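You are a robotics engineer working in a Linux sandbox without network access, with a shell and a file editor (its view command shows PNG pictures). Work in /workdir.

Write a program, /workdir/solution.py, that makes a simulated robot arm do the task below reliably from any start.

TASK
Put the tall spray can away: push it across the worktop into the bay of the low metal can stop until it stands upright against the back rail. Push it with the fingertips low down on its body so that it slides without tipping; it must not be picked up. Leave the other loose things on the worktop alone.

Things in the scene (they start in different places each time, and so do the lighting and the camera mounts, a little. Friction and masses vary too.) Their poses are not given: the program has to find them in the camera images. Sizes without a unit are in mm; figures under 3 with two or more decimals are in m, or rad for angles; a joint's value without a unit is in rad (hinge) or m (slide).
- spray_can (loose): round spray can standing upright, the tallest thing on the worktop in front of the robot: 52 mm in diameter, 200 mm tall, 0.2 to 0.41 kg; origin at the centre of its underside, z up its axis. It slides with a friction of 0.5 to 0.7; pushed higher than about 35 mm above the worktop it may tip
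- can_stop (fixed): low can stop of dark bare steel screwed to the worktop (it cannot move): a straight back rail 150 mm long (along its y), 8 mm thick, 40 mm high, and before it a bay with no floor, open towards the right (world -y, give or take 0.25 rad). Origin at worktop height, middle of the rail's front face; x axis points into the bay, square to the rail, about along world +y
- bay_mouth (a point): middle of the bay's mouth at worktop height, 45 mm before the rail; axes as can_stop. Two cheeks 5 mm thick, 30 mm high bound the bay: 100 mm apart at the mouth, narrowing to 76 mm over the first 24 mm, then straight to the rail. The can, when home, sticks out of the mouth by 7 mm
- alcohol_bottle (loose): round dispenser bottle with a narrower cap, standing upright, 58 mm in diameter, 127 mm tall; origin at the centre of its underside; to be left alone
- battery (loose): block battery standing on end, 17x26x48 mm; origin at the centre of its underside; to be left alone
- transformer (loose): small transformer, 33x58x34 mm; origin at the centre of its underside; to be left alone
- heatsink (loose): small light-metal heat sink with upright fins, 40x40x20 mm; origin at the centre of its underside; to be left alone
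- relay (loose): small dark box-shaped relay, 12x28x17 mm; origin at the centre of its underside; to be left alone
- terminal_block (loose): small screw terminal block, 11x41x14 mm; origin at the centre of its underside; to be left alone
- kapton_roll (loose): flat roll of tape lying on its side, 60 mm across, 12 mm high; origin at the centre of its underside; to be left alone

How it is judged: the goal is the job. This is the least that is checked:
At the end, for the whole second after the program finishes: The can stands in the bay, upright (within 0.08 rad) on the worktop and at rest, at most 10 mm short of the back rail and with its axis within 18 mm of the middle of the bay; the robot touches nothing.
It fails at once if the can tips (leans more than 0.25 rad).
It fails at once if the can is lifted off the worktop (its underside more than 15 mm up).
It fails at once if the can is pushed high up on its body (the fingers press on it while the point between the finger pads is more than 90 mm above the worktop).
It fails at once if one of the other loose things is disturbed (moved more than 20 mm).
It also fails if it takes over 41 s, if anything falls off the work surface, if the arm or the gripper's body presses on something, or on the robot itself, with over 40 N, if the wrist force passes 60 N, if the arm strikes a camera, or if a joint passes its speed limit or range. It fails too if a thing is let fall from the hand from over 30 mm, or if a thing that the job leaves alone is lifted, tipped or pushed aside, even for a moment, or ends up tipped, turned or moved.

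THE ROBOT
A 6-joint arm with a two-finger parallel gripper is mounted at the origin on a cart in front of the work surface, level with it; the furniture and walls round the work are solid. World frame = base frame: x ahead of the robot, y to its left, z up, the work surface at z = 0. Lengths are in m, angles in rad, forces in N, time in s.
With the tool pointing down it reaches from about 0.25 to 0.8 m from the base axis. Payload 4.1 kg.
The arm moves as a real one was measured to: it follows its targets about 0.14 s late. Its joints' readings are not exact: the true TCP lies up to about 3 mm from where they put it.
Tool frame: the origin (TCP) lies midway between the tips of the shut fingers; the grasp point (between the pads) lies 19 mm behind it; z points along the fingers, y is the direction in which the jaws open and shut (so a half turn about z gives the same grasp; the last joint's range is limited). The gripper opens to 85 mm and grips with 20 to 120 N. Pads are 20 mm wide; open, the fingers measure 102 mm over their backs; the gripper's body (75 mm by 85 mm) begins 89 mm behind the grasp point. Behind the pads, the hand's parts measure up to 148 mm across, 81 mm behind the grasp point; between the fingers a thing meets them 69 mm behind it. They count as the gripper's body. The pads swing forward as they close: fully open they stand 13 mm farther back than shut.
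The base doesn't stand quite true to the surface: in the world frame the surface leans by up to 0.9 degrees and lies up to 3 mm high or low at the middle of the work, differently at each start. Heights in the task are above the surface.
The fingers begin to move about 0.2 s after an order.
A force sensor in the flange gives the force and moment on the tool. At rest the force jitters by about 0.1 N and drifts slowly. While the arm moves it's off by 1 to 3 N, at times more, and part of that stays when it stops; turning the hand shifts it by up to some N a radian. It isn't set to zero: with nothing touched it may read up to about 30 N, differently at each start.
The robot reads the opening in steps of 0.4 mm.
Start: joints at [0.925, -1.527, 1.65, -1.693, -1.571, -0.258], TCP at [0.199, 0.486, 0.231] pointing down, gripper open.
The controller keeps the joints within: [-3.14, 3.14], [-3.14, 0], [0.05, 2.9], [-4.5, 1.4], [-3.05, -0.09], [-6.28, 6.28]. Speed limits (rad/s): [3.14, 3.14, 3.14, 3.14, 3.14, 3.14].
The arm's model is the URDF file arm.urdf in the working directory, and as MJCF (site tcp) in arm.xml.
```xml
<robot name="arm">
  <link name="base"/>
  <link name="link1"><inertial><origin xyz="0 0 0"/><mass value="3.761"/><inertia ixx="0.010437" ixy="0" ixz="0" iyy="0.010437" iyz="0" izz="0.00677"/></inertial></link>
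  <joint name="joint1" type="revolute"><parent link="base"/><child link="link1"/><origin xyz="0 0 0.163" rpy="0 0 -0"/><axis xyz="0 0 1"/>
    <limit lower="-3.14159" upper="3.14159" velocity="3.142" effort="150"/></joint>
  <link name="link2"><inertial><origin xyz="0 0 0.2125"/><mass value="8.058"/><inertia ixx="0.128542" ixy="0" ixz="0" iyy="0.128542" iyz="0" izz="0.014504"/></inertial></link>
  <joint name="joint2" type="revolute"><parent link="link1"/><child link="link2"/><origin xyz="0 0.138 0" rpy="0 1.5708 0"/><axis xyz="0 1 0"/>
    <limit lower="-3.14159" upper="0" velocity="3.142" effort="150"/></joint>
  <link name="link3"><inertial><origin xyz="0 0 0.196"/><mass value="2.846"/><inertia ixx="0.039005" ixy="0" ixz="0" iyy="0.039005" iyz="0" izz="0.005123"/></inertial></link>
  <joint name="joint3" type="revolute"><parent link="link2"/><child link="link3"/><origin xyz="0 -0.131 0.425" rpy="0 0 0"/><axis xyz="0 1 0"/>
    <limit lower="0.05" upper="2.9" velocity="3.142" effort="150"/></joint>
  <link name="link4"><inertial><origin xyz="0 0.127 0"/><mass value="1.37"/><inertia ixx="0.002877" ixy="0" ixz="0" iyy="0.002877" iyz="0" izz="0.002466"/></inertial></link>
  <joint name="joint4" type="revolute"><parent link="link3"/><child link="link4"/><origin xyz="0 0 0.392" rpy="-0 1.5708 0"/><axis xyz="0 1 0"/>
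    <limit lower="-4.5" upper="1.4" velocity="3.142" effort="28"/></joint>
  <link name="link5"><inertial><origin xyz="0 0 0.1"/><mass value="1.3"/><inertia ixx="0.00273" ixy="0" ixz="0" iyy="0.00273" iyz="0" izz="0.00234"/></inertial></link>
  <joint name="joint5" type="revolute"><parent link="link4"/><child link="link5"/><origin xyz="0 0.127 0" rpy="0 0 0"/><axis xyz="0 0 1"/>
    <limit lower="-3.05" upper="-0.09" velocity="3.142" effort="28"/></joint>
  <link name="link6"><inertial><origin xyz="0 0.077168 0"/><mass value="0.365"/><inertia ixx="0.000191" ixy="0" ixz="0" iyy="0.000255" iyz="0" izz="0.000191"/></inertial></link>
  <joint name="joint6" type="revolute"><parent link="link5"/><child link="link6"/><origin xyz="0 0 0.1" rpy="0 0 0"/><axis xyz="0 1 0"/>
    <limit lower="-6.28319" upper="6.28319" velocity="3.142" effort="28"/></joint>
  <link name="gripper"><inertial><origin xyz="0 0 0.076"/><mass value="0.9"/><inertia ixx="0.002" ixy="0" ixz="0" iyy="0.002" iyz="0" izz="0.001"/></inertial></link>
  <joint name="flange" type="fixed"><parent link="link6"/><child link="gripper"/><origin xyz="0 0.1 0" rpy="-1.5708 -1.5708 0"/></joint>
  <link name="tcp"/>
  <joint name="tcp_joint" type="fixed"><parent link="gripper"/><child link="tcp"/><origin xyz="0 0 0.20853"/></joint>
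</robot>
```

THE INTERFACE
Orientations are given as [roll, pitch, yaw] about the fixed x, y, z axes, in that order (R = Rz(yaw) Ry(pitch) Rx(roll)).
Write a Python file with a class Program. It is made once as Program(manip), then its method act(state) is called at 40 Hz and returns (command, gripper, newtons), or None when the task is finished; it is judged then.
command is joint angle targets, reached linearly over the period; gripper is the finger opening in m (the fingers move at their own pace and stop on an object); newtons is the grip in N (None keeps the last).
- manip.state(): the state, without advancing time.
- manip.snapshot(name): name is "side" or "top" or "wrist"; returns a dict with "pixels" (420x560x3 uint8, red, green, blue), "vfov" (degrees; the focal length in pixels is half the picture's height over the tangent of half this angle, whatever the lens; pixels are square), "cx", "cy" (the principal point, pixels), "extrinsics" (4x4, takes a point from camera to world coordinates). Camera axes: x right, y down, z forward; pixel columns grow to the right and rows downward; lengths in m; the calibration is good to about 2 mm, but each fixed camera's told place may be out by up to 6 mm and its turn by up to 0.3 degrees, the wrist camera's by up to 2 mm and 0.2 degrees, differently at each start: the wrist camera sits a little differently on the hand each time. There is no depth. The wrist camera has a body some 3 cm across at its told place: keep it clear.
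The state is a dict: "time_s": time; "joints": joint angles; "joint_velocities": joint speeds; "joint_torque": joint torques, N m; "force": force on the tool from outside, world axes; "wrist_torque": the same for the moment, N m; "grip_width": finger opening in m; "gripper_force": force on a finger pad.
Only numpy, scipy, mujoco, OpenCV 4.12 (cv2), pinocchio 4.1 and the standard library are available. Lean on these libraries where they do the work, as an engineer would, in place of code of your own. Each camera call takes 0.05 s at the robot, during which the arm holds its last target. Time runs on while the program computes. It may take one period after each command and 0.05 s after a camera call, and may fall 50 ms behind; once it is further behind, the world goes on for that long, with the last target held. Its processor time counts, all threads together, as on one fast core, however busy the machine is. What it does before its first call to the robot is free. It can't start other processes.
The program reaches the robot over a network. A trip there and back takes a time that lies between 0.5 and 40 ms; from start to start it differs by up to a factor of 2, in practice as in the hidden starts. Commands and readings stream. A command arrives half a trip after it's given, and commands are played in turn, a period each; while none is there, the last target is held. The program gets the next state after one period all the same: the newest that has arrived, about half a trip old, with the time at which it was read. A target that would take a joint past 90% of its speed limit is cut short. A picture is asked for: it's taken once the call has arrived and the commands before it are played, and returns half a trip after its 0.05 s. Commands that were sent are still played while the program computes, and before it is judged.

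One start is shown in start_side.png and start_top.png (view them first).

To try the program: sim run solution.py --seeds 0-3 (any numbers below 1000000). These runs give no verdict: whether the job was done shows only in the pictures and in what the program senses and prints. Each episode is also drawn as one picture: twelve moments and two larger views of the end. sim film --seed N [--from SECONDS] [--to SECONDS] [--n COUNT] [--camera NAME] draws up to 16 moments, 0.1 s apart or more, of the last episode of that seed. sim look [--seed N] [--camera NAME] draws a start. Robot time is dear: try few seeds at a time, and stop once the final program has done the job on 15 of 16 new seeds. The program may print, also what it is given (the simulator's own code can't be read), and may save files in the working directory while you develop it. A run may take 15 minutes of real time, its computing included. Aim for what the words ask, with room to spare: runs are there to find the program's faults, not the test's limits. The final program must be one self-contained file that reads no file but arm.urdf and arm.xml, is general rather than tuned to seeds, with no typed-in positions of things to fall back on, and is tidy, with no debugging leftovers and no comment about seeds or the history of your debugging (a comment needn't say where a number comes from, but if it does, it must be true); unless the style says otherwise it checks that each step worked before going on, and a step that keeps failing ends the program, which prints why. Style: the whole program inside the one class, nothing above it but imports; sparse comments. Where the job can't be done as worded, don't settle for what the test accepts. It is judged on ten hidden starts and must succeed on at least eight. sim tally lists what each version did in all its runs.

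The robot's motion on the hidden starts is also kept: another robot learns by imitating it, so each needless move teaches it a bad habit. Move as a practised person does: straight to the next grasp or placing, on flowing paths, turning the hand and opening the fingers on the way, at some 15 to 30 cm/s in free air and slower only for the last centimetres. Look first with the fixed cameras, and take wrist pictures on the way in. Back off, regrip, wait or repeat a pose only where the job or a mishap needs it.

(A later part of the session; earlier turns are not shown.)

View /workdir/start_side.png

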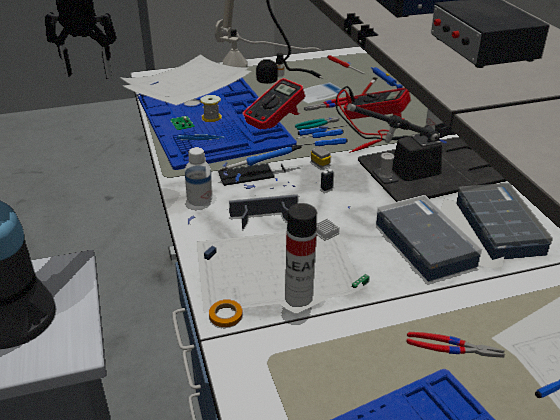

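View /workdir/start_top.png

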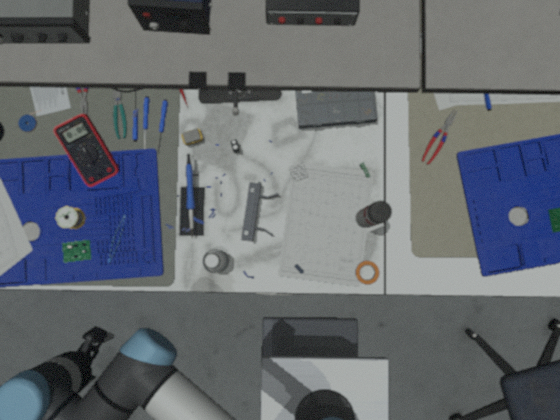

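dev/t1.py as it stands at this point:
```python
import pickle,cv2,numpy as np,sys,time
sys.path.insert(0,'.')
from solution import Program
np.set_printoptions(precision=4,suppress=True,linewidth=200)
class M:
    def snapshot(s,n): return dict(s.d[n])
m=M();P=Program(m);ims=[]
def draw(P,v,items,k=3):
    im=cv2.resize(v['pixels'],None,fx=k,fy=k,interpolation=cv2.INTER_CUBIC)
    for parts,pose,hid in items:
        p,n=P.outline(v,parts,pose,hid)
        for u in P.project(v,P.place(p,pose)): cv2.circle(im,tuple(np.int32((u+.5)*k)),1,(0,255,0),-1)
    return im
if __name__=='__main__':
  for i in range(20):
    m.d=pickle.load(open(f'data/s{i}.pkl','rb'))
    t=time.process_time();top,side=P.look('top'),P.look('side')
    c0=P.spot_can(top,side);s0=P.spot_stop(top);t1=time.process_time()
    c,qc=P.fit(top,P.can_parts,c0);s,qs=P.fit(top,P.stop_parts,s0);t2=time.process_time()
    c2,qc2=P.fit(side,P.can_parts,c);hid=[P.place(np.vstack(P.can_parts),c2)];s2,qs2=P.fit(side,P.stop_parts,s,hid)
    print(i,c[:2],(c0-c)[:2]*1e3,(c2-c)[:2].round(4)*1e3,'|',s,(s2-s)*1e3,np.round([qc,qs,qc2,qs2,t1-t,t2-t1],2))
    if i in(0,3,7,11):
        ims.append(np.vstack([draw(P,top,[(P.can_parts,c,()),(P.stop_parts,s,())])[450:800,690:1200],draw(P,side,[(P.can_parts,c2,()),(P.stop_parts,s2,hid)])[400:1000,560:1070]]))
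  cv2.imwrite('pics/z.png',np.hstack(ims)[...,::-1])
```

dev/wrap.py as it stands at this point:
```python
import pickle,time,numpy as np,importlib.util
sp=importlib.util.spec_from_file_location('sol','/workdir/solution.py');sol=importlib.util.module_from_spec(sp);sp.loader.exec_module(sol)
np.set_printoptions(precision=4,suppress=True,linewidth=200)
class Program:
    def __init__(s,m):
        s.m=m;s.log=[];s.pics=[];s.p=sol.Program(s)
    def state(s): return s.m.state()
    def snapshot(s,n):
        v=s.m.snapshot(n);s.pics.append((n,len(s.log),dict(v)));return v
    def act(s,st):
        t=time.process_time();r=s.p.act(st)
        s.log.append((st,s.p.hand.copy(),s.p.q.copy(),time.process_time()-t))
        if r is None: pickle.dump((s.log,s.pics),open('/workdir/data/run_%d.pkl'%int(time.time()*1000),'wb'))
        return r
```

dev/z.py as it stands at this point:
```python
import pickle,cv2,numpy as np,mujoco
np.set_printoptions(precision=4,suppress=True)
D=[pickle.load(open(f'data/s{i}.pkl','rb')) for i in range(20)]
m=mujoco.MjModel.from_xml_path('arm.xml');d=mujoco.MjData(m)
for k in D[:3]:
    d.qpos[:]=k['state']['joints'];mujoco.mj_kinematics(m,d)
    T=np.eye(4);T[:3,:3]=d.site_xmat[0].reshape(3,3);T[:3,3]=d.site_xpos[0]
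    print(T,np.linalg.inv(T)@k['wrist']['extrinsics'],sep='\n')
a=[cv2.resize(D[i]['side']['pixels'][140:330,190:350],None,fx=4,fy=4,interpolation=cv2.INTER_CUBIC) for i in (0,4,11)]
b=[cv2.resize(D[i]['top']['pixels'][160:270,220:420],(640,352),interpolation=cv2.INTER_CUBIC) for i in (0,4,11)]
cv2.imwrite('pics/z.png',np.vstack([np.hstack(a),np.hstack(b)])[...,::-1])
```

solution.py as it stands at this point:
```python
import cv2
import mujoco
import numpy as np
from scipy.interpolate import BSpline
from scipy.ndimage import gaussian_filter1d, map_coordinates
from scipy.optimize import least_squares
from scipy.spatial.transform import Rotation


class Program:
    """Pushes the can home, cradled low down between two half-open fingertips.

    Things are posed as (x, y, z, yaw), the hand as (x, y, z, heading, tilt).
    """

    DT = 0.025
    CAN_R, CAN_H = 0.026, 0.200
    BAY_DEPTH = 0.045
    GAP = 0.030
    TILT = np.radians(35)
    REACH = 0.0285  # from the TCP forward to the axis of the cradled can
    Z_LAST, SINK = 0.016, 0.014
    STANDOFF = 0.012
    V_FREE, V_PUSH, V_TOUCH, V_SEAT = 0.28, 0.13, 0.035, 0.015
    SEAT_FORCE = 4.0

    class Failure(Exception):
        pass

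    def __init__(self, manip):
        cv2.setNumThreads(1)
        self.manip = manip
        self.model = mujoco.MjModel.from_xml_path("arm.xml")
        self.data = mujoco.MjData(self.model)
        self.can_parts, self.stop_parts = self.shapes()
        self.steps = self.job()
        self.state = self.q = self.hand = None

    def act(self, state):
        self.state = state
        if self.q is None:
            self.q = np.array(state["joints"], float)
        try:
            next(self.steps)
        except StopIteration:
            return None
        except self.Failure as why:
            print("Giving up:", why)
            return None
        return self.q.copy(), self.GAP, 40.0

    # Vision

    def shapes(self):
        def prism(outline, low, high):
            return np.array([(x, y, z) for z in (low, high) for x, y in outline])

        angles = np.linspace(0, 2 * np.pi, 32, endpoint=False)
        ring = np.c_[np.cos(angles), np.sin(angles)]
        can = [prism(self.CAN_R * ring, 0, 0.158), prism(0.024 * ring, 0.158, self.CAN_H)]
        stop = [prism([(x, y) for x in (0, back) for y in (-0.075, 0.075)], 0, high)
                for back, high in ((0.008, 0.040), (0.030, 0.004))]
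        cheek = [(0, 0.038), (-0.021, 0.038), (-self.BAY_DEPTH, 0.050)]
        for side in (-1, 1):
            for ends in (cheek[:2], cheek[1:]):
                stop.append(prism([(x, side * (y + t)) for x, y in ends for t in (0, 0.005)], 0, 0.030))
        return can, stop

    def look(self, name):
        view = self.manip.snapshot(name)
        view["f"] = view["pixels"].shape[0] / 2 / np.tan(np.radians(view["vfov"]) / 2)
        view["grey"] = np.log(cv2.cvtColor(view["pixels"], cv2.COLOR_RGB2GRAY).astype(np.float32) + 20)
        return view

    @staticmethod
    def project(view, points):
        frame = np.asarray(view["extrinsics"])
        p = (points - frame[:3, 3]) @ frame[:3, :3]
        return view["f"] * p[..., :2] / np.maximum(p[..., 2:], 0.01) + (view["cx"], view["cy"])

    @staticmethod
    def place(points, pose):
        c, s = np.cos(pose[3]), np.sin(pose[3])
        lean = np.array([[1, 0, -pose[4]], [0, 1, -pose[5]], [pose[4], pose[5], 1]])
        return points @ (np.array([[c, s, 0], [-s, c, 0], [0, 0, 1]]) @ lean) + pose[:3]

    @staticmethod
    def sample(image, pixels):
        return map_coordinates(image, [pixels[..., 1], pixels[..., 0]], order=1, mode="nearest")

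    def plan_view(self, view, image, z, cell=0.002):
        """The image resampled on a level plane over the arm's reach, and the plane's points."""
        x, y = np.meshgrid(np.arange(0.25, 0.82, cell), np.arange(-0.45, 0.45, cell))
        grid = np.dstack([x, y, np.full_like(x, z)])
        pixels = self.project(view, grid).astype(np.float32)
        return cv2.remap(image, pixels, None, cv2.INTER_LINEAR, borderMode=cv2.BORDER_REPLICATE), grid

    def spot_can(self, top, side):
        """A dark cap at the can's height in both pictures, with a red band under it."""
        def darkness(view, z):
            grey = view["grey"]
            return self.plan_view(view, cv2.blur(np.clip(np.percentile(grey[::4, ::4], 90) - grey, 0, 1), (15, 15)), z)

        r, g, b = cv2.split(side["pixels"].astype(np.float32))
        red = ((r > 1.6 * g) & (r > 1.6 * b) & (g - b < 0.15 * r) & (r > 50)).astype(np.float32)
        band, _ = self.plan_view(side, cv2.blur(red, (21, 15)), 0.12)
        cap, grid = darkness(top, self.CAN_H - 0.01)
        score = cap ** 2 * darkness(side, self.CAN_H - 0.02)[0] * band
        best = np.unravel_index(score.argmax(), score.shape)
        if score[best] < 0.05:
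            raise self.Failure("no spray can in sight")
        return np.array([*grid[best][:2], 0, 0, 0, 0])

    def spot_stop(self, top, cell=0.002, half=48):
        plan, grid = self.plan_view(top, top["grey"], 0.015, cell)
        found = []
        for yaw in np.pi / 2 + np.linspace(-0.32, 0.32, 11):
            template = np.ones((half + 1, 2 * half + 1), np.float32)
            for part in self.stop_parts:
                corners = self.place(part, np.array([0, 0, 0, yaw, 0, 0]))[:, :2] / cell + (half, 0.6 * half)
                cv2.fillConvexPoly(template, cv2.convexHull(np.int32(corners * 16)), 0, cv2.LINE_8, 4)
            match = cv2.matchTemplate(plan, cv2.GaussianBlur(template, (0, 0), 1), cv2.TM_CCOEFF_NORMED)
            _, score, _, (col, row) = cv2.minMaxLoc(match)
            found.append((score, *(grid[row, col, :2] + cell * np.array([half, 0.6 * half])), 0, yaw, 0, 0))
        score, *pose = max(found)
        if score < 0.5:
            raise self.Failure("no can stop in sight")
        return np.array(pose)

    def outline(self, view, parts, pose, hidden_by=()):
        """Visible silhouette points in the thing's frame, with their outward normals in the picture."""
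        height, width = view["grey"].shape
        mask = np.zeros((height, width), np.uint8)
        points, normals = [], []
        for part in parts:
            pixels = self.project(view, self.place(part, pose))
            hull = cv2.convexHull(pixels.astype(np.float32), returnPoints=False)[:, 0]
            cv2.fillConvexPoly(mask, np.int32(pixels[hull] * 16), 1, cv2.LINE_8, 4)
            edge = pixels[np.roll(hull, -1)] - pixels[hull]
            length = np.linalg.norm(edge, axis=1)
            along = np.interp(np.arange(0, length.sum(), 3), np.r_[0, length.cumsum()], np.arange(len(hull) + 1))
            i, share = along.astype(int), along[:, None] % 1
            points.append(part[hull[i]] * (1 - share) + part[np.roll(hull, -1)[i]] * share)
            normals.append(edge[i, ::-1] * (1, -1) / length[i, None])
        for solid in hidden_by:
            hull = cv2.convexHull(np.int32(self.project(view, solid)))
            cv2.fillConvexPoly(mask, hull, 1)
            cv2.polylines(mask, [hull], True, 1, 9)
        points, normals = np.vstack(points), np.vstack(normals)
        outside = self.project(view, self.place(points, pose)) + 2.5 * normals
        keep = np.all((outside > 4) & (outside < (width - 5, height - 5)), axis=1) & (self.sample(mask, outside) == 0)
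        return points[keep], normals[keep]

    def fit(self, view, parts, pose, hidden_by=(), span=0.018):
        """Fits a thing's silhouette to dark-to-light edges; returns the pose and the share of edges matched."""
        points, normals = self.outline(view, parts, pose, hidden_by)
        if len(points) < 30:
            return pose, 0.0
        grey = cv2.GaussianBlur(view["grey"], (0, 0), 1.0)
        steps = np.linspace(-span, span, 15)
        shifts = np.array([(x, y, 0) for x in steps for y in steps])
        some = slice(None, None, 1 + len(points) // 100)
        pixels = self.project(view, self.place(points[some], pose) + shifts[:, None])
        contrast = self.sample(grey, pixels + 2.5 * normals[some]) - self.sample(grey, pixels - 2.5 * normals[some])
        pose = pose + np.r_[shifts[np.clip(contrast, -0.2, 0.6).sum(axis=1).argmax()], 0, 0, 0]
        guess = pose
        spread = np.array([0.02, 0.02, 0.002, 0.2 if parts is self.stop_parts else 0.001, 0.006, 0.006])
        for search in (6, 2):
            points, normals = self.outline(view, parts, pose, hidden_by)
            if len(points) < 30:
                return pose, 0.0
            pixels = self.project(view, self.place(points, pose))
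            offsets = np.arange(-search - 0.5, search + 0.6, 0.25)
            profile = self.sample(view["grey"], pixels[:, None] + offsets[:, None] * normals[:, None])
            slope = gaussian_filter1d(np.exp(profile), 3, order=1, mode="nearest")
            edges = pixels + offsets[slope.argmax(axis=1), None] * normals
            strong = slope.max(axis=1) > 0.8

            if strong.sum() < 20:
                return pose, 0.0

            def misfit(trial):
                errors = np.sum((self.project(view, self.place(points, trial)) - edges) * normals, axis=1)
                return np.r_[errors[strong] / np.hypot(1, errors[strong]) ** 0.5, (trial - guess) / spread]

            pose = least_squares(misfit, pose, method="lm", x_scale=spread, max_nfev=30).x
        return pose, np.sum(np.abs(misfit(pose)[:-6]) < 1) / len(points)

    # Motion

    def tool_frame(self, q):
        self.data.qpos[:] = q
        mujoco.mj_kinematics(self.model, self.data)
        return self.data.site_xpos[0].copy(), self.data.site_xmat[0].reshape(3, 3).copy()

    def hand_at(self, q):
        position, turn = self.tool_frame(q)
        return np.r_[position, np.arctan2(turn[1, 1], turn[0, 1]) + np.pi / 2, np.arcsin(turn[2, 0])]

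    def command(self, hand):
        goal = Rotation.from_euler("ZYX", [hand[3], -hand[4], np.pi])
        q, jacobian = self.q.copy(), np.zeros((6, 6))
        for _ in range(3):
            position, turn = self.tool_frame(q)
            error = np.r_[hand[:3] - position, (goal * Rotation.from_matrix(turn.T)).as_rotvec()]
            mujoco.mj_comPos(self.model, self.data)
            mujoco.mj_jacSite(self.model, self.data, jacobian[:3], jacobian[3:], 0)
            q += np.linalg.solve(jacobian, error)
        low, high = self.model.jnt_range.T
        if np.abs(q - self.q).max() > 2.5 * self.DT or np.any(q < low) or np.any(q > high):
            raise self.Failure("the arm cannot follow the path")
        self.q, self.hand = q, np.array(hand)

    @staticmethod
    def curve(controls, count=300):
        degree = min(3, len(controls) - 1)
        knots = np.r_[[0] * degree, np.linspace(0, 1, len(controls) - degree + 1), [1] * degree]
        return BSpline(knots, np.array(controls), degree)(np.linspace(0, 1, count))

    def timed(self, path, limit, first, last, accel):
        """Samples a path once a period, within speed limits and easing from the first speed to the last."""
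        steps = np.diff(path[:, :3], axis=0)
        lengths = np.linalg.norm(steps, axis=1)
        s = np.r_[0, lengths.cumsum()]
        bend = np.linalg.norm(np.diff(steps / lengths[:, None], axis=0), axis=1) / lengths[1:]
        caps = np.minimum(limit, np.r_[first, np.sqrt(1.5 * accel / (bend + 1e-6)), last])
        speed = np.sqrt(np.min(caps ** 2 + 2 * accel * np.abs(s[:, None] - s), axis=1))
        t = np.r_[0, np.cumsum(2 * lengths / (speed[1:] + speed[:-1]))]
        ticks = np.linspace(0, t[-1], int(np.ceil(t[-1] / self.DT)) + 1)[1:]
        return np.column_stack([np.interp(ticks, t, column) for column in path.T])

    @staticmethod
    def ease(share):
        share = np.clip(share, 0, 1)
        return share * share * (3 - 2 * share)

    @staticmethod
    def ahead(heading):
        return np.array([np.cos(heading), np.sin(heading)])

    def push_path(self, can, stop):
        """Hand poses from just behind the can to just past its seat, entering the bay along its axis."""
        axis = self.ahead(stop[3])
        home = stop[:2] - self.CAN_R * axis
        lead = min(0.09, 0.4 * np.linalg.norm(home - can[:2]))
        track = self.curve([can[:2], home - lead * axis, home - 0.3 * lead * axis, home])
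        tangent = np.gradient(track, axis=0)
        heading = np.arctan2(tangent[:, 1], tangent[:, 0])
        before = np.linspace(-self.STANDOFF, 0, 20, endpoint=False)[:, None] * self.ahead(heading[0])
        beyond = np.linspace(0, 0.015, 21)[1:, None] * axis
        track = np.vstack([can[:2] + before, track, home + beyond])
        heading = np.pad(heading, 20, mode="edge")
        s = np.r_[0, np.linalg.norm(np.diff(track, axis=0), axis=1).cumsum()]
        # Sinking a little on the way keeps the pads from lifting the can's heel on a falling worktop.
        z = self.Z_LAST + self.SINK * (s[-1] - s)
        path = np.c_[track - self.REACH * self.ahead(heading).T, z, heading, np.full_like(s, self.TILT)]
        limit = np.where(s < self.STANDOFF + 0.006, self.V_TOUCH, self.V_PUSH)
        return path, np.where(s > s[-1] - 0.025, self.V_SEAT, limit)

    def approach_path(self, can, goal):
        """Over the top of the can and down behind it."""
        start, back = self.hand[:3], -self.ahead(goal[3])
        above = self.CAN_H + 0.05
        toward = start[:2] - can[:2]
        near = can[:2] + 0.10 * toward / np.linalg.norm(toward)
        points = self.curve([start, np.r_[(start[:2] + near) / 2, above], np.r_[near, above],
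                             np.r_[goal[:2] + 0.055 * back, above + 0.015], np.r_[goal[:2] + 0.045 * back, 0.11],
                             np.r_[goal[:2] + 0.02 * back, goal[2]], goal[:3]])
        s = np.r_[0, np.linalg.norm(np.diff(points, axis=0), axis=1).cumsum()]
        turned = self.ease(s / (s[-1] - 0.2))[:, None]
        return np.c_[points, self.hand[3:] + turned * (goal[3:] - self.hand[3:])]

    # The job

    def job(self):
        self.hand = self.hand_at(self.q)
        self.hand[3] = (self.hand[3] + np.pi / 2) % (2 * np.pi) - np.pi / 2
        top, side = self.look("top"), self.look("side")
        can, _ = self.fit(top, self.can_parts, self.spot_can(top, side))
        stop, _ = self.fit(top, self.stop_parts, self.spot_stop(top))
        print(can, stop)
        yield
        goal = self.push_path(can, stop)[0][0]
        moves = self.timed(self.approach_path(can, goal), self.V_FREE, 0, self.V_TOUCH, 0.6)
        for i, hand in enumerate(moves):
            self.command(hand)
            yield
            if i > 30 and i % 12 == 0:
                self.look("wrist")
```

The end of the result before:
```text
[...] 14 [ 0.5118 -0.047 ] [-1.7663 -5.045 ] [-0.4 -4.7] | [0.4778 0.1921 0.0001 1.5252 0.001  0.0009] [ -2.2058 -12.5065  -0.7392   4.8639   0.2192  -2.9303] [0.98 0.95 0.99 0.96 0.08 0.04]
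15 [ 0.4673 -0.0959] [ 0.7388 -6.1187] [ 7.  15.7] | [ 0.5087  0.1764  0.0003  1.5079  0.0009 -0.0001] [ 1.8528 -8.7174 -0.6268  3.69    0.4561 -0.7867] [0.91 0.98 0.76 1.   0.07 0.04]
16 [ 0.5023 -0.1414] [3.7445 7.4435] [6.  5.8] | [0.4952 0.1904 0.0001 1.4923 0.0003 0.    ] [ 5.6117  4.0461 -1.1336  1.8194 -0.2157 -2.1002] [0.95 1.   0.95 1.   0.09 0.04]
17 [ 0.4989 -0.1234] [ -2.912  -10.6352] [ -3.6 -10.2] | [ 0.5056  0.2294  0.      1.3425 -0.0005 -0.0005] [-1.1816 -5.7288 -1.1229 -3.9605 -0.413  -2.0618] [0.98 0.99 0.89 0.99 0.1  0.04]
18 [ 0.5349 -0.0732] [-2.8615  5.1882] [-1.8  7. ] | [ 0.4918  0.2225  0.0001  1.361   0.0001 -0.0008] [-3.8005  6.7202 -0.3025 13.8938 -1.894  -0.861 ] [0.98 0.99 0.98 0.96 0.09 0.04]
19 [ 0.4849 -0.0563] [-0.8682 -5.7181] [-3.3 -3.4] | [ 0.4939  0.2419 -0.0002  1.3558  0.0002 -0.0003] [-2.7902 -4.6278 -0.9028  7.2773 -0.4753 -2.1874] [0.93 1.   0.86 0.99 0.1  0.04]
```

```bash
cd /workdir; cat > dev/t5.py <<'E'
import sys;sys.path.insert(0,'dev')
from t1 import *
for i in range(20):
    m.d=pickle.load(open(f'data/s{i}.pkl','rb'))
    top,side=P.look('top'),P.look('side')
    c,_=P.fit(top,P.can_parts,P.spot_can(top,side));c2=c*[1,1,0,0,0,0]
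    for k in range(4): c2,q=P.fit(side,P.can_parts,c2,span=.018 if k==0 else .001)
    print(i,(c*1e3).round(1),(c2*1e3).round(1),q)
E
python dev/t5.py
```

View /workdir/pics/film_22_3.png

```text
0 [477.1 -89.1   0.1  -0.    4.2  -4.4] [484.5 -90.3  -7.4   0.    8.6 -33.8] 0.9883720930232558
1 [525.8 -39.6  -0.1   0.    6.7   5.5] [519.4 -32.   -4.4  -0.   22.5 -18.4] 0.9651162790697675
2 [459.9 -98.   -0.3  -0.   -9.5   4.3] [465.6 -94.9  -5.6   0.  -33.6  -2.4] 0.9318181818181818
3 [505.5 -59.   -0.4   0.   -7.7   6.2] [508.2 -48.4  -4.8  -0.  -24.2 -12. ] 0.9770114942528736
4 [456.7 -97.2  -0.4  -0.   -3.5   6.7] [458.2 -91.3  -5.3  -0.  -12.9 -15.6] 0.9666666666666667
5 [495.3 -97.1  -0.4  -0.   -7.1   6.3] [503.6 -92.9  -3.   -0.  -23.8 -11.6] 0.9540229885057471
6 [535.2 -75.8   0.   -0.   -4.3  -4. ] [542.4 -57.4  -4.5   0.   -3.6 -19.7] 0.9647058823529412
7 [481.9 -44.6  -0.3  -0.   -1.5   7.1] [475.4 -42.3   3.    0.    1.    9.9] 0.8977272727272727
8 [ 523.7 -101.4   -0.1   -0.    -3.6   -1.3] [528.3 -96.8  -6.3   0.   -2.2 -28.1] 0.9886363636363636
9 [520.6 -34.1  -0.4   0.    0.1  10.6] [507.7 -31.9  -1.4  -0.    3.3  -7.6] 0.9540229885057471
10 [ 497.5 -122.2   -0.3    0.     5.6    6.3] [ 493.6 -120.2    3.2    0.    13.9    1.7] 0.9247311827956989
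11 [455.4 -38.2  -0.5  -0.   -6.3   8.4] [469.5 -31.4  -1.9  -0.  -30.6  -2.4] 0.9655172413793104
12 [ 479.7 -109.3   -0.5    0.    -7.9    7.3] [ 479.3 -105.2   -3.5    0.   -23.4   -3.1] 0.9545454545454546
13 [464.  -33.3  -0.4   0.   -1.3  10.3] [457.7 -38.1   6.2  -0.    6.5  15.2] 0.9101123595505618
14 [511.8 -47.   -0.4   0.   -4.2   5.1] [512.6 -47.6  -5.9  -0.   -7.7 -17.5] 1.0
15 [467.3 -95.9   0.1   0.    4.4  -1.2] [472.  -87.1   6.2  -0.   13.5   5.1] 0.8295454545454546
16 [ 502.3 -141.4   -0.5   -0.     0.3   10.4] [ 507.5 -137.7    2.2   -0.    -0.4    4.4] 0.9560439560439561
17 [ 498.9 -123.4    0.2    0.    -7.4   -6.7] [ 498.  -124.5   -9.5    0.    -6.6  -17.9] 0.9
18 [534.9 -73.2  -0.2   0.   -4.2  -0.7] [533.8 -63.7  -3.1   0.   -1.4 -14.3] 0.9883720930232558
19 [484.9 -56.3  -0.1  -0.   -0.1  -2.6] [482.5 -55.6  -5.   -0.    2.7 -22. ] 0.9213483146067416
```

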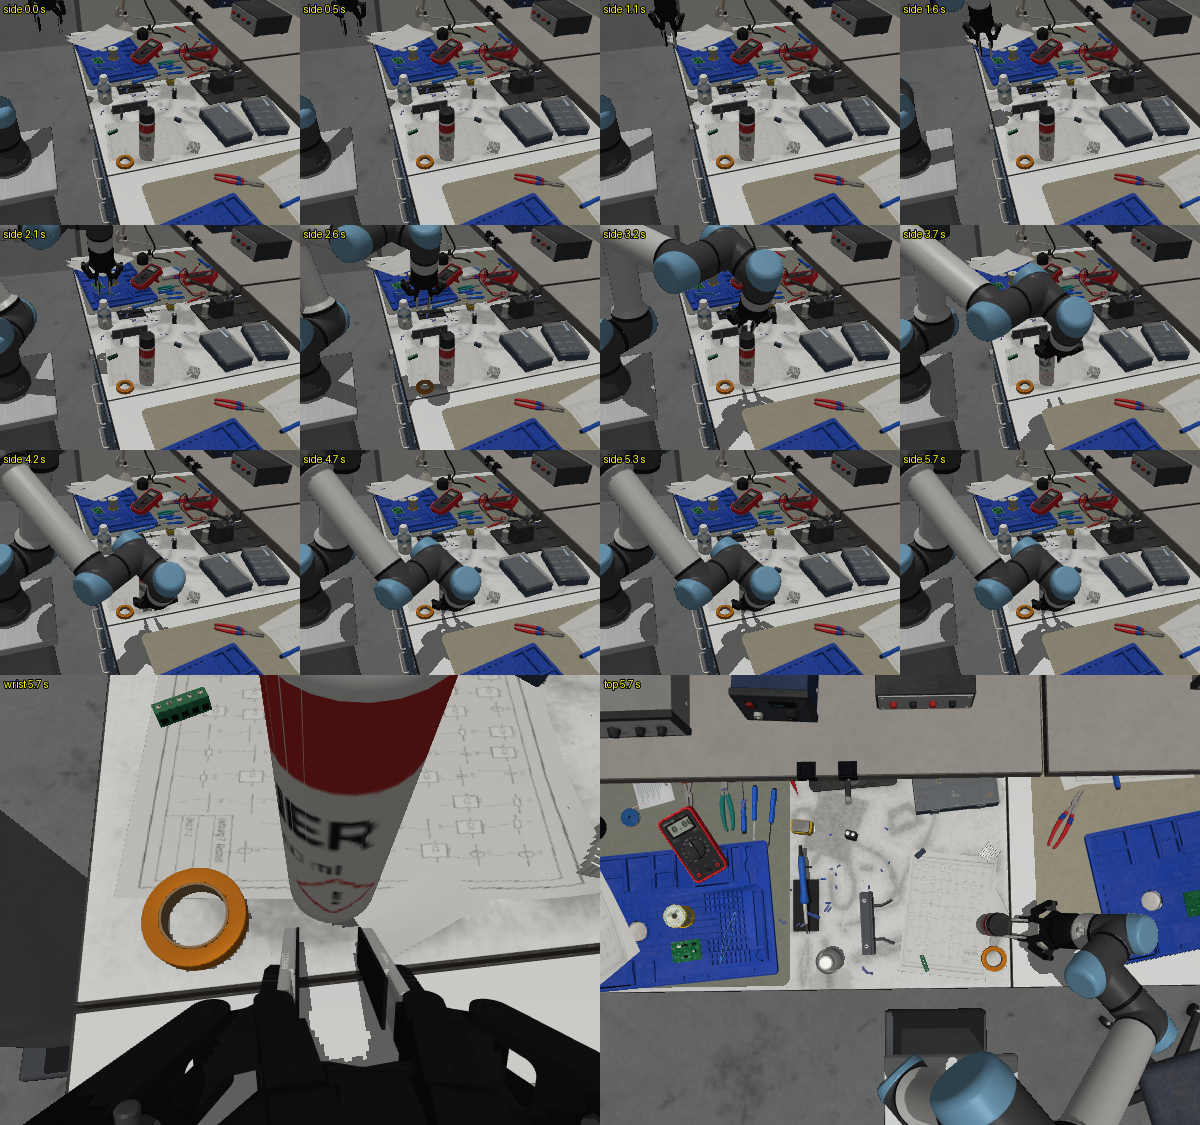

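```bash
cd /workdir; python - <<'E'
s=open('solution.py').read()
s=s.replace("""        spread = np.array([0.02, 0.02, 0.002, 0.2 if parts is self.stop_parts else 0.001, 0.006, 0.006])""",
"""        yaw, lean = (0.2, 0.004) if parts is self.stop_parts else (0.001, 0.008)
        spread = np.array([0.02, 0.02, 0.0015, yaw, lean, lean])""")
s=s.replace("""        return view

""","""        # The hand fills the wrist picture from just below its centre.
        view["rows"] = int(view["cy"] + 0.05 * view["f"]) if name == "wrist" else len(view["grey"])
        return view

""",1)
s=s.replace("height, width = view[\"grey\"].shape\n        mask = np.zeros((height, width), np.uint8)","height, width = view[\"rows\"], view[\"grey\"].shape[1]\n        mask = np.zeros((height, width), np.uint8)")
s=s[:s.index("    # The job")]+'''    # The job

    def survey(self):
        top, side = self.look("top"), self.look("side")
        can, can_match = self.fit(top, self.can_parts, self.spot_can(top, side))
        stop, stop_match = self.fit(top, self.stop_parts, self.spot_stop(top), [self.solid(can)])
        if min(can_match, stop_match) < self.MATCH:
            raise self.Failure("the can and its stop cannot be made out from above")
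        self.can, self.stop = can, stop

    def solid(self, can):
        return self.place(np.vstack(self.can_parts), can)

    def refine(self):
        """Updates both poses from a wrist picture, one fit a period; returns whether the can was seen."""
        view = self.look("wrist")
        can, can_match = self.fit(view, self.can_parts, self.can * (1, 1, 0, 0, 0, 0))
        if can_match > self.MATCH:
            self.can = can
        yield
        stop, stop_match = self.fit(view, self.stop_parts, self.stop * (1, 1, 0, 1, 0, 0), [self.solid(self.can)])
        if stop_match > self.MATCH:
            self.stop = stop
        print("wrist", can, can_match, stop, stop_match)
        yield
        return can_match > self.MATCH

    def guarded(self, hand, rest):
        if np.linalg.norm(self.state["force"] - rest) > self.BUMP_FORCE:
            raise self.Failure("the hand met something on its way")
        self.command(hand)

    def approach(self):
        goal = self.push_path()[0][0]
        moves = self.timed(self.approach_path(goal), self.V_FREE, 0, self.V_TOUCH, 0.6)
        shot = np.flatnonzero(moves[:, 2] > self.CAN_H + 0.025)[-1]
        rest = np.array(self.state["force"])
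        for hand in moves[:shot]:
            self.guarded(hand, rest)
            yield
        for _ in self.refine():
            self.guarded(moves[shot], rest)
            shot += 1
            yield
        shift = self.push_path()[0][0] - goal
        for i, hand in enumerate(moves[shot:]):
            self.guarded(hand + shift * self.ease(1.5 * i / (len(moves) - shot)), rest)
            yield

    def push(self):
        """Pushes until the can meets resistance; returns whether it did."""
        path, limit = self.push_path()
        forces = []
        for hand in self.timed(path, limit, self.V_TOUCH, self.V_SEAT, 0.25):
            forces.append(np.array(self.state["force"]))
            change = np.mean(forces[-2:], axis=0) - np.median(forces[-40:], axis=0)
            near = np.linalg.norm(hand[:2] - path[-1, :2]) < 0.03
            if -change[:2] @ self.ahead(hand[3]) > self.SEAT_FORCE and near:
                return True
            if np.linalg.norm(forces[-1] - forces[0]) > self.BUMP_FORCE:
                return True
            self.command(hand)
            yield
        return False

    def withdraw(self):
        back, up = np.r_[-self.ahead(self.hand[3]), 0, 0, 0], np.array([0, 0, 1, 0, 0])
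        path = self.curve([self.hand, self.hand + 0.025 * back, self.hand + 0.055 * back + 0.045 * up])
        for hand in self.timed(path, self.V_FREE, self.V_TOUCH, 0, 0.5):
            self.command(hand)
            yield
        for _ in range(4):
            yield

    def job(self):
        self.hand = self.hand_at(self.q)
        self.hand[3] = (self.hand[3] + np.pi / 2) % (2 * np.pi) - np.pi / 2
        self.survey()
        print(self.can, self.stop)
        yield from self.approach()
        seated = yield from self.push()
        at = self.hand_at(self.state["joints"])
        self.can[:2] = at[:2] + self.REACH * self.ahead(self.hand[3])
        print("seated", seated, self.offset())
        yield from self.withdraw()
        seen = yield from self.refine()
        print(seen, self.offset())

    def offset(self):
        """How far the can stands short of the rail, and to the side of the bay's middle."""
        away = self.stop[:2] - self.can[:2]
        return away @ self.ahead(self.stop[3]) - self.CAN_R, away @ self.ahead(self.stop[3] - np.pi / 2)
'''
s=s.replace("def push_path(self, can, stop):","def push_path(self):").replace("        axis = self.ahead(stop[3])\n","        can, stop = self.can, self.stop\n        axis = self.ahead(stop[3])\n")
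s=s.replace("def approach_path(self, can, goal):","def approach_path(self, goal):").replace("start, back = self.hand[:3], -self.ahead(goal[3])","can, start, back = self.can, self.hand[:3], -self.ahead(goal[3])")
s=s.replace("    SEAT_FORCE = 4.0\n","    SEAT_FORCE, BUMP_FORCE = 4.0, 20.0\n    MATCH = 0.5\n").replace("self.state = self.q = self.hand = None","self.state = self.q = self.hand = self.can = self.stop = None")
open('solution.py','w').write(s)
E
cat > dev/t6.py <<'E'
import sys;sys.path.insert(0,'dev')
from t1 import *
ims=[]
for i in range(20):
    m.d=pickle.load(open(f'data/s{i}.pkl','rb'));P.survey();top=P.look('top')
    res=.0012;xs=np.arange(0.72,0.30,-res); ys=np.arange(0.30,-0.24,-res);Y,X=np.meshgrid(ys,xs)
    im=cv2.remap(top['pixels'],P.project(top,np.dstack([X,Y,X*0+.01])).astype('f4'),None,cv2.INTER_CUBIC)
    path,_=P.push_path();c=path[:,:2]+P.REACH*P.ahead(path[:,3]).T;n=P.ahead(path[:,3]+np.pi/2).T
    c=np.vstack([c[0]-.06*P.ahead(path[0,3]),c]);n=np.vstack([n[0],n])
    for sg in(-1,1):
        e=c+sg*.028*n;cv2.polylines(im,[np.int32(np.c_[(.3-e[:,1])/res,(.72-e[:,0])/res])],False,(0,200,0))
    ims.append(im)
cv2.imwrite('pics/z.png',np.vstack([np.hstack(ims[r:r+4]) for r in range(0,len(ims),4)])[...,::-1])
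E
python dev/t6.py
```

View /workdir/pics/z.png

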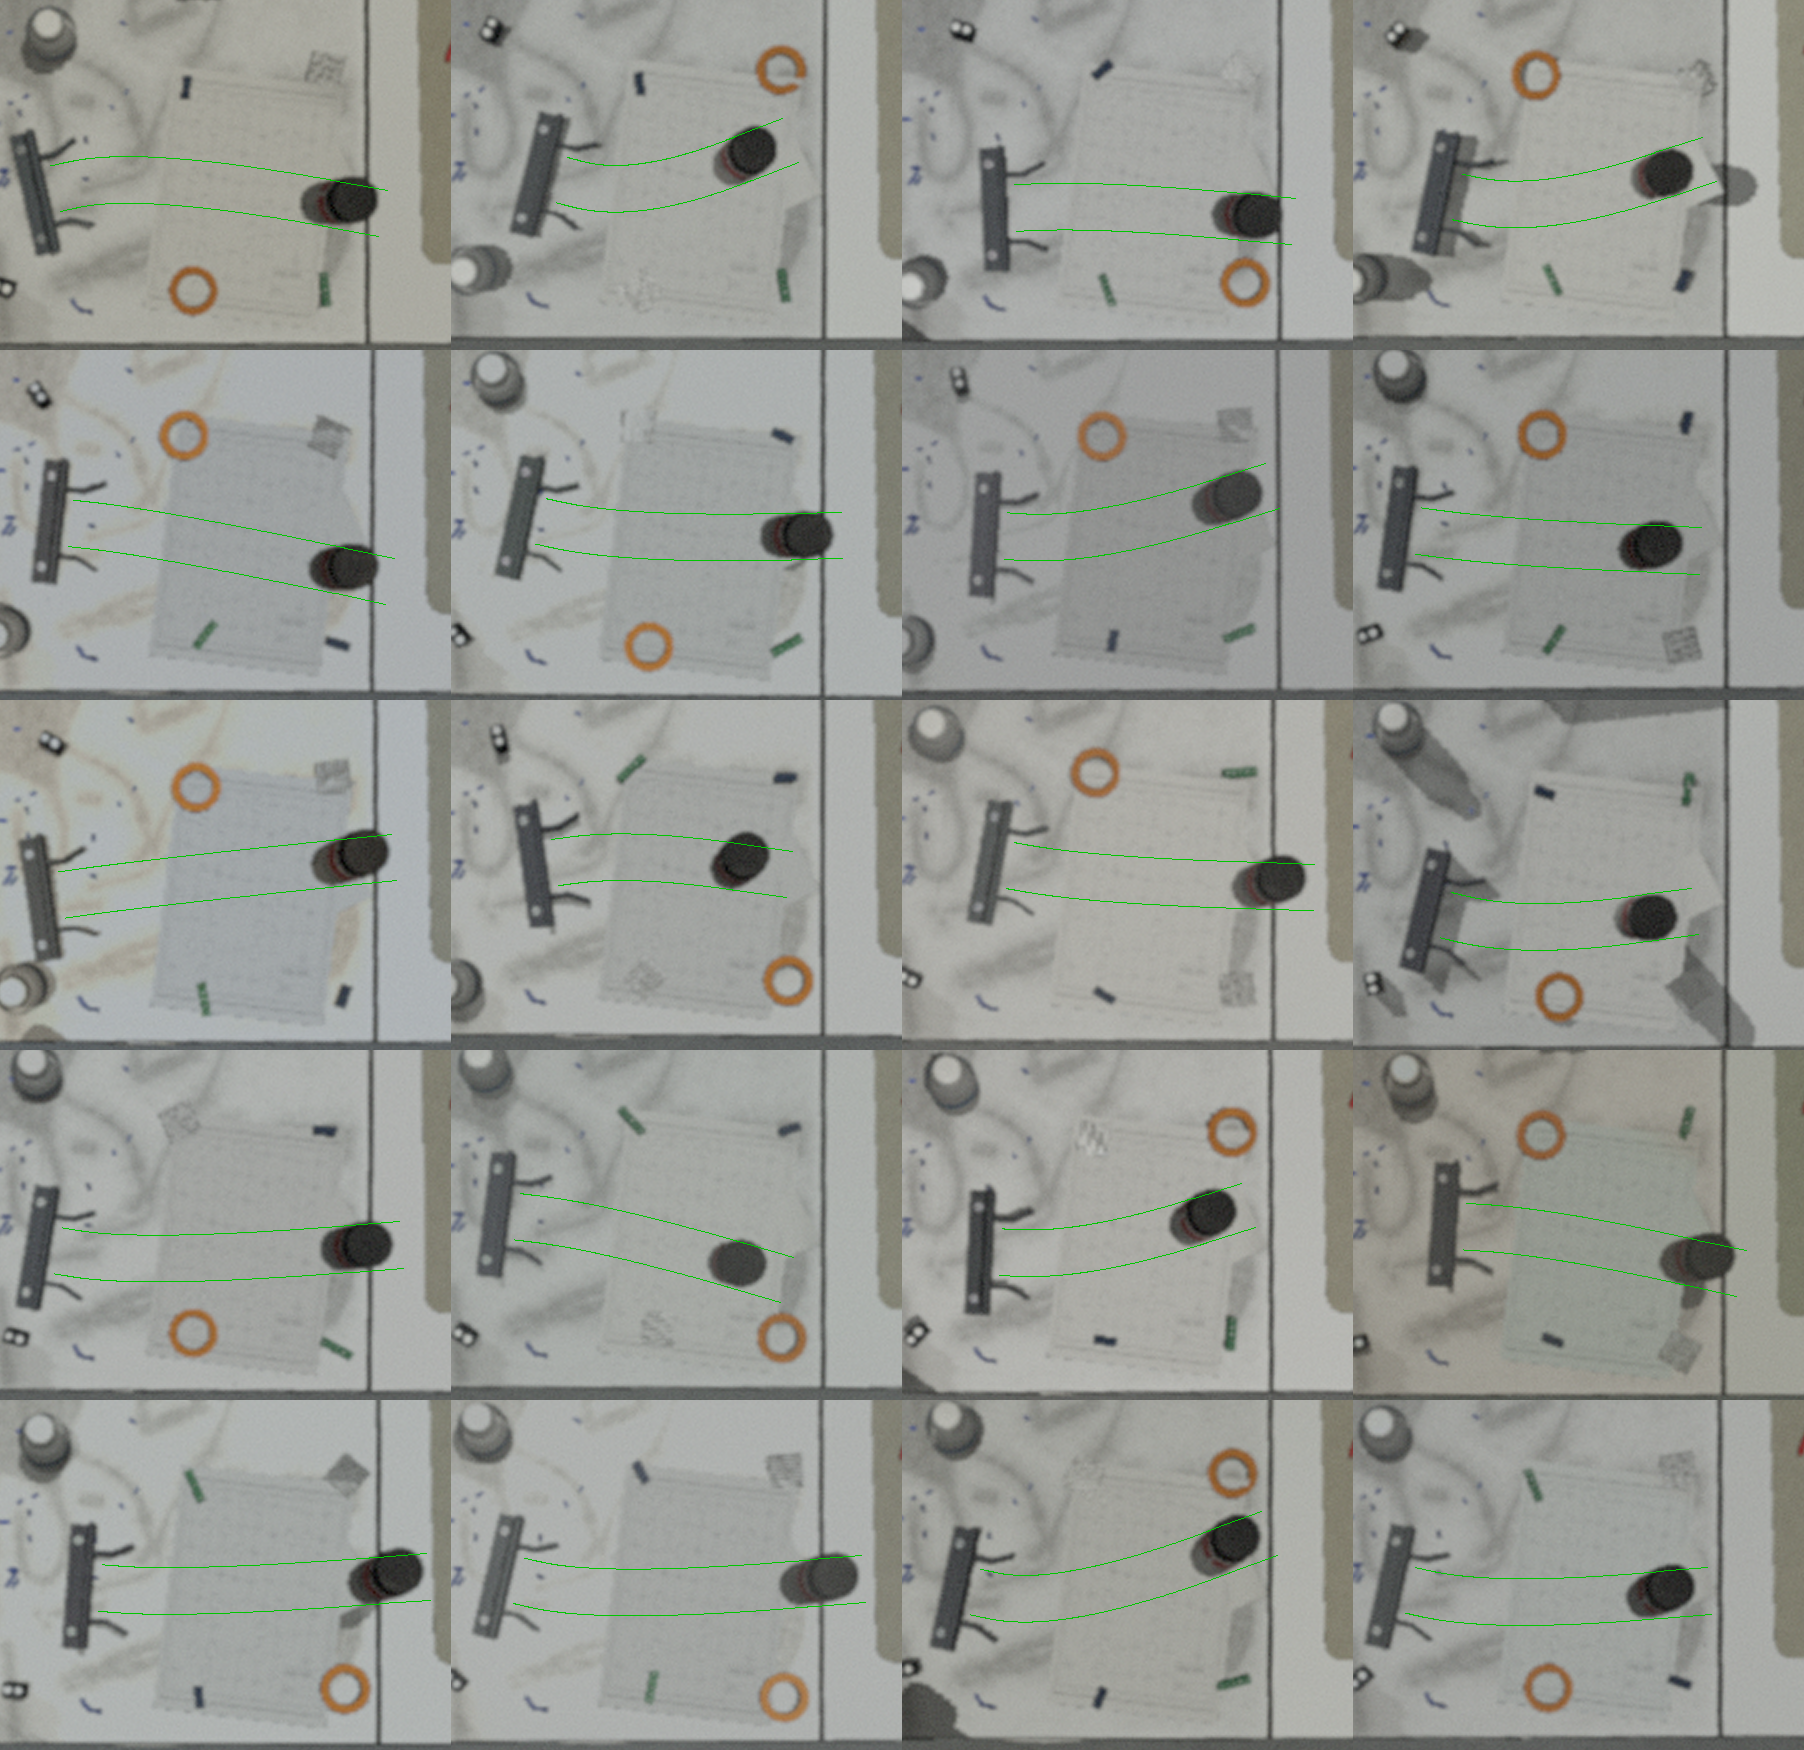

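```bash
cd /workdir; python - <<'E'
s=open('solution.py').read()
s=s.replace("""        lead = min(0.09, 0.4 * np.linalg.norm(home - can[:2]))
        track = self.curve([can[:2], home - lead * axis, home - 0.3 * lead * axis, home])""",
"""        lead = 0.3 * np.linalg.norm(home - can[:2]) * axis
        track = self.curve([can[:2], (2 * can[:2] + home - 0.3 * lead) / 3, home - lead, home - 0.3 * lead, home])""")
open('solution.py','w').write(s)
E
cat > dev/plot.py <<'E'
import sys;sys.path.insert(0,'dev')
from t1 import *
rows=[]
for fn in sys.argv[1:]:
    log,pics=pickle.load(open(fn,'rb'))
    T=np.array([l[0]['time_s'] for l in log]);X=np.array([P.tool_frame(l[0]['joints'])[0] for l in log]);C=np.array([l[1] for l in log]);F=np.array([l[0]['force'] for l in log]);F=F-F[0]
    a=P.ahead(C[:,3]).T;Fa=(F[:,:2]*a).sum(1);Fl=F[:,1]*a[:,0]-F[:,0]*a[:,1]
    V=np.r_[0,np.linalg.norm(np.diff(X,axis=0),axis=1)/np.maximum(np.diff(T),1e-3)]
    im=np.full((300,900,3),255,np.uint8)
    for v in range(-15,16,5): cv2.line(im,(0,150-v*10),(900,150-v*10),(210,)*3)
    for t in range(13): cv2.line(im,(t*75,0),(t*75,300),(230,)*3)
    for y,c in((Fa,(0,0,255)),(Fl,(0,160,0)),(F[:,2],(255,0,0)),(V*50,(0,0,0)),(np.array([l[0]['grip_width'] for l in log])*1000-40,(0,160,200))):
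        cv2.polylines(im,[np.int32(np.c_[T*75,150-y*10])],False,c)
    cv2.putText(im,fn,(5,290),0,.5,(0,0,0));rows.append(im)
    print(fn,'max cpu',np.sort([l[3] for l in log])[-4:],'minF',Fa.min().round(1))
if len(rows)%2: rows.append(rows[0]*0)
cv2.imwrite('pics/z.png',np.vstack([np.hstack(rows[r:r+2]) for r in range(0,len(rows),2)]))
E
sim run dev/wrap.py --seeds 3-4; mkdir -p data/b; mv data/run_* data/b; python dev/plot.py data/b/*
```

View /workdir/pics/z.png

```text
seed 3: ran (9.78 s)
  peaks (forces smoothed over 0.04 s; joint_speed as a share of its limit): {'wrist_N': 10.79, 'joint_speed': 0.43}
  printed:
    [ 0.4606 -0.0984 -0.0002  0.     -0.0137  0.007 ] [ 0.4699  0.1743 -0.0001  1.6138 -0.0001  0.    ]
    wrist [ 0.4576 -0.0958 -0.0014  0.     -0.0026  0.0001] 0.9565217391304348 [ 0.4684  0.1776 -0.0021  1.6369 -0.0012 -0.0026] 0.9875
    seated True (np.float64(-0.0022880256665779135), np.float64(-0.00015818836269847466))
    wrist [ 0.4703  0.1521  0.0001  0.     -0.0312 -0.0067] 0.625 [ 0.4713  0.1788 -0.0036  1.6275 -0.0091 -0.001 ] 0.8934010152284264
    True (np.float64(0.0006271900178710758), np.float64(0.002442951263600988))
seed 4: ran (9.78 s)
  peaks (forces smoothed over 0.04 s; joint_speed as a share of its limit): {'wrist_N': 11.01, 'joint_speed': 0.4}
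  printed:
    [ 0.4958 -0.0975 -0.0002 -0.     -0.0104  0.0095] [ 0.5167  0.2027 -0.      1.3543 -0.0002  0.    ]
    wrist [ 0.5034 -0.0968  0.0009  0.      0.0007 -0.0008] 0.9787234042553191 [ 0.5207  0.2043 -0.0005  1.3693 -0.0008 -0.0024] 0.9741935483870968
    seated True (np.float64(0.0013542752777453287), np.float64(-0.00014794164896084083))
    wrist [ 0.5149  0.1778  0.0028 -0.     -0.0139 -0.0037] 0.7402597402597403 [ 0.5234  0.2037  0.0008  1.3708 -0.0005 -0.0076] 0.9746192893401016
    True (np.float64(0.0010027000543684876), np.float64(0.003201950392682234))
seed 3 drawn, picture: /workdir/pics/film_24_3.png
seed 4 drawn, picture: /workdir/pics/film_24_4.png
2 run
data/b/run_1799223381737.pkl max cpu [0.0191 0.0202 0.0236 0.1606] minF -11.7
data/b/run_1799223382681.pkl max cpu [0.0239 0.0298 0.0302 0.1461] minF -12.0
```

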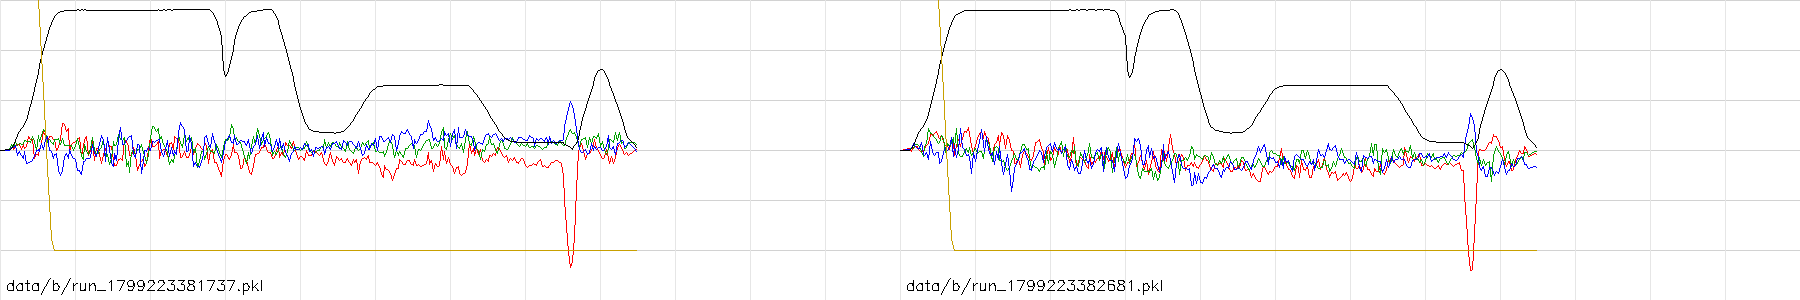

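View /workdir/pics/film_24_3.png

```bash
cd /workdir; sim film --seed 3 --from 3.9 --to 8.6 --n 16 --camera wrist
```

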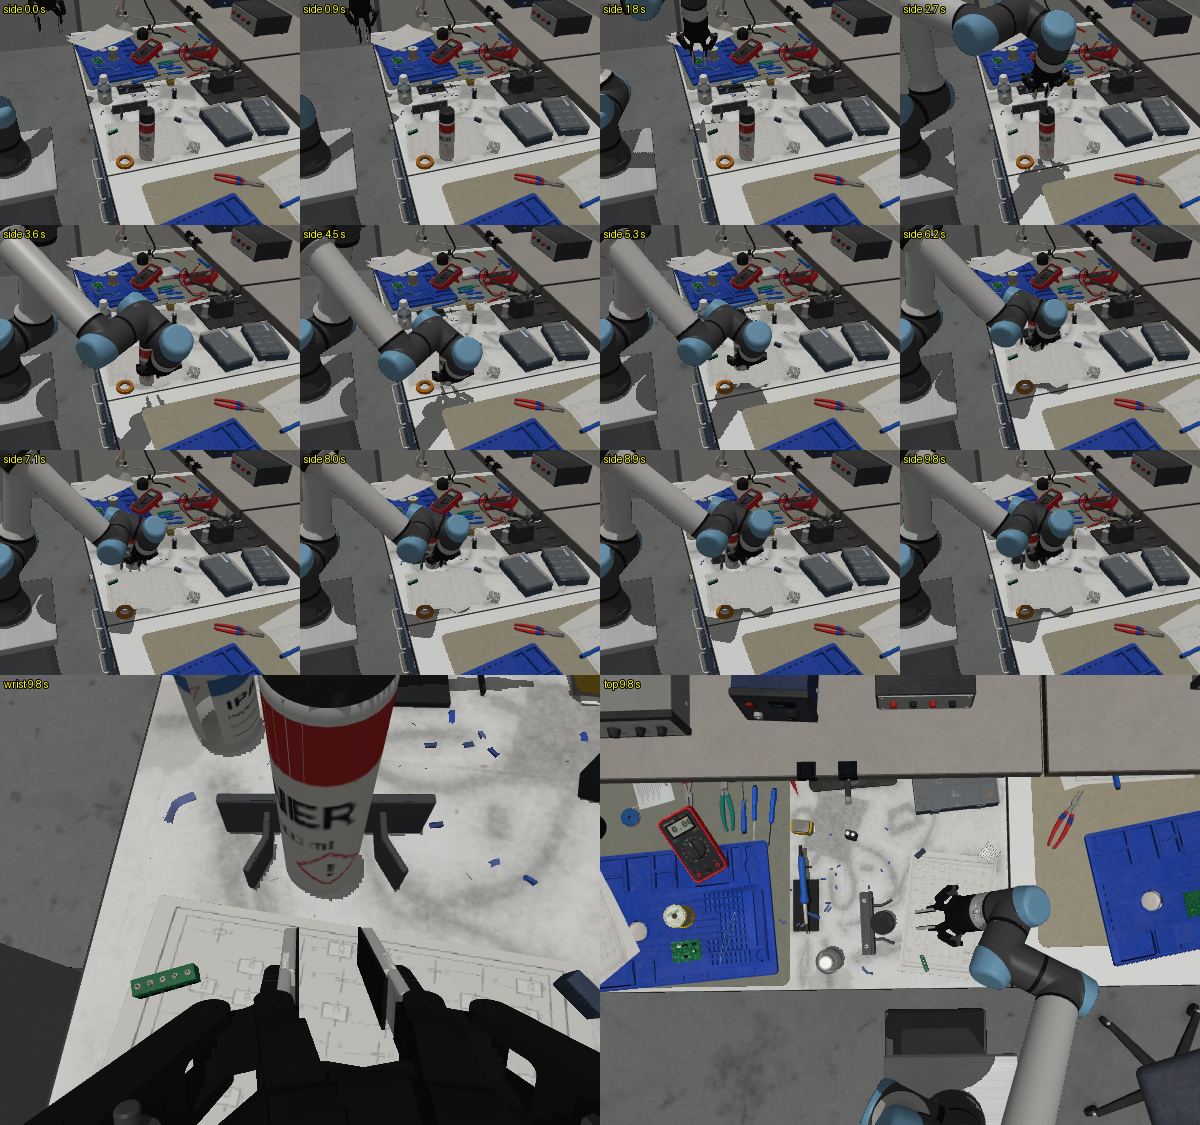

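```text
picture: /workdir/pics/part_0_3.png
```

View /workdir/pics/part_0_3.png

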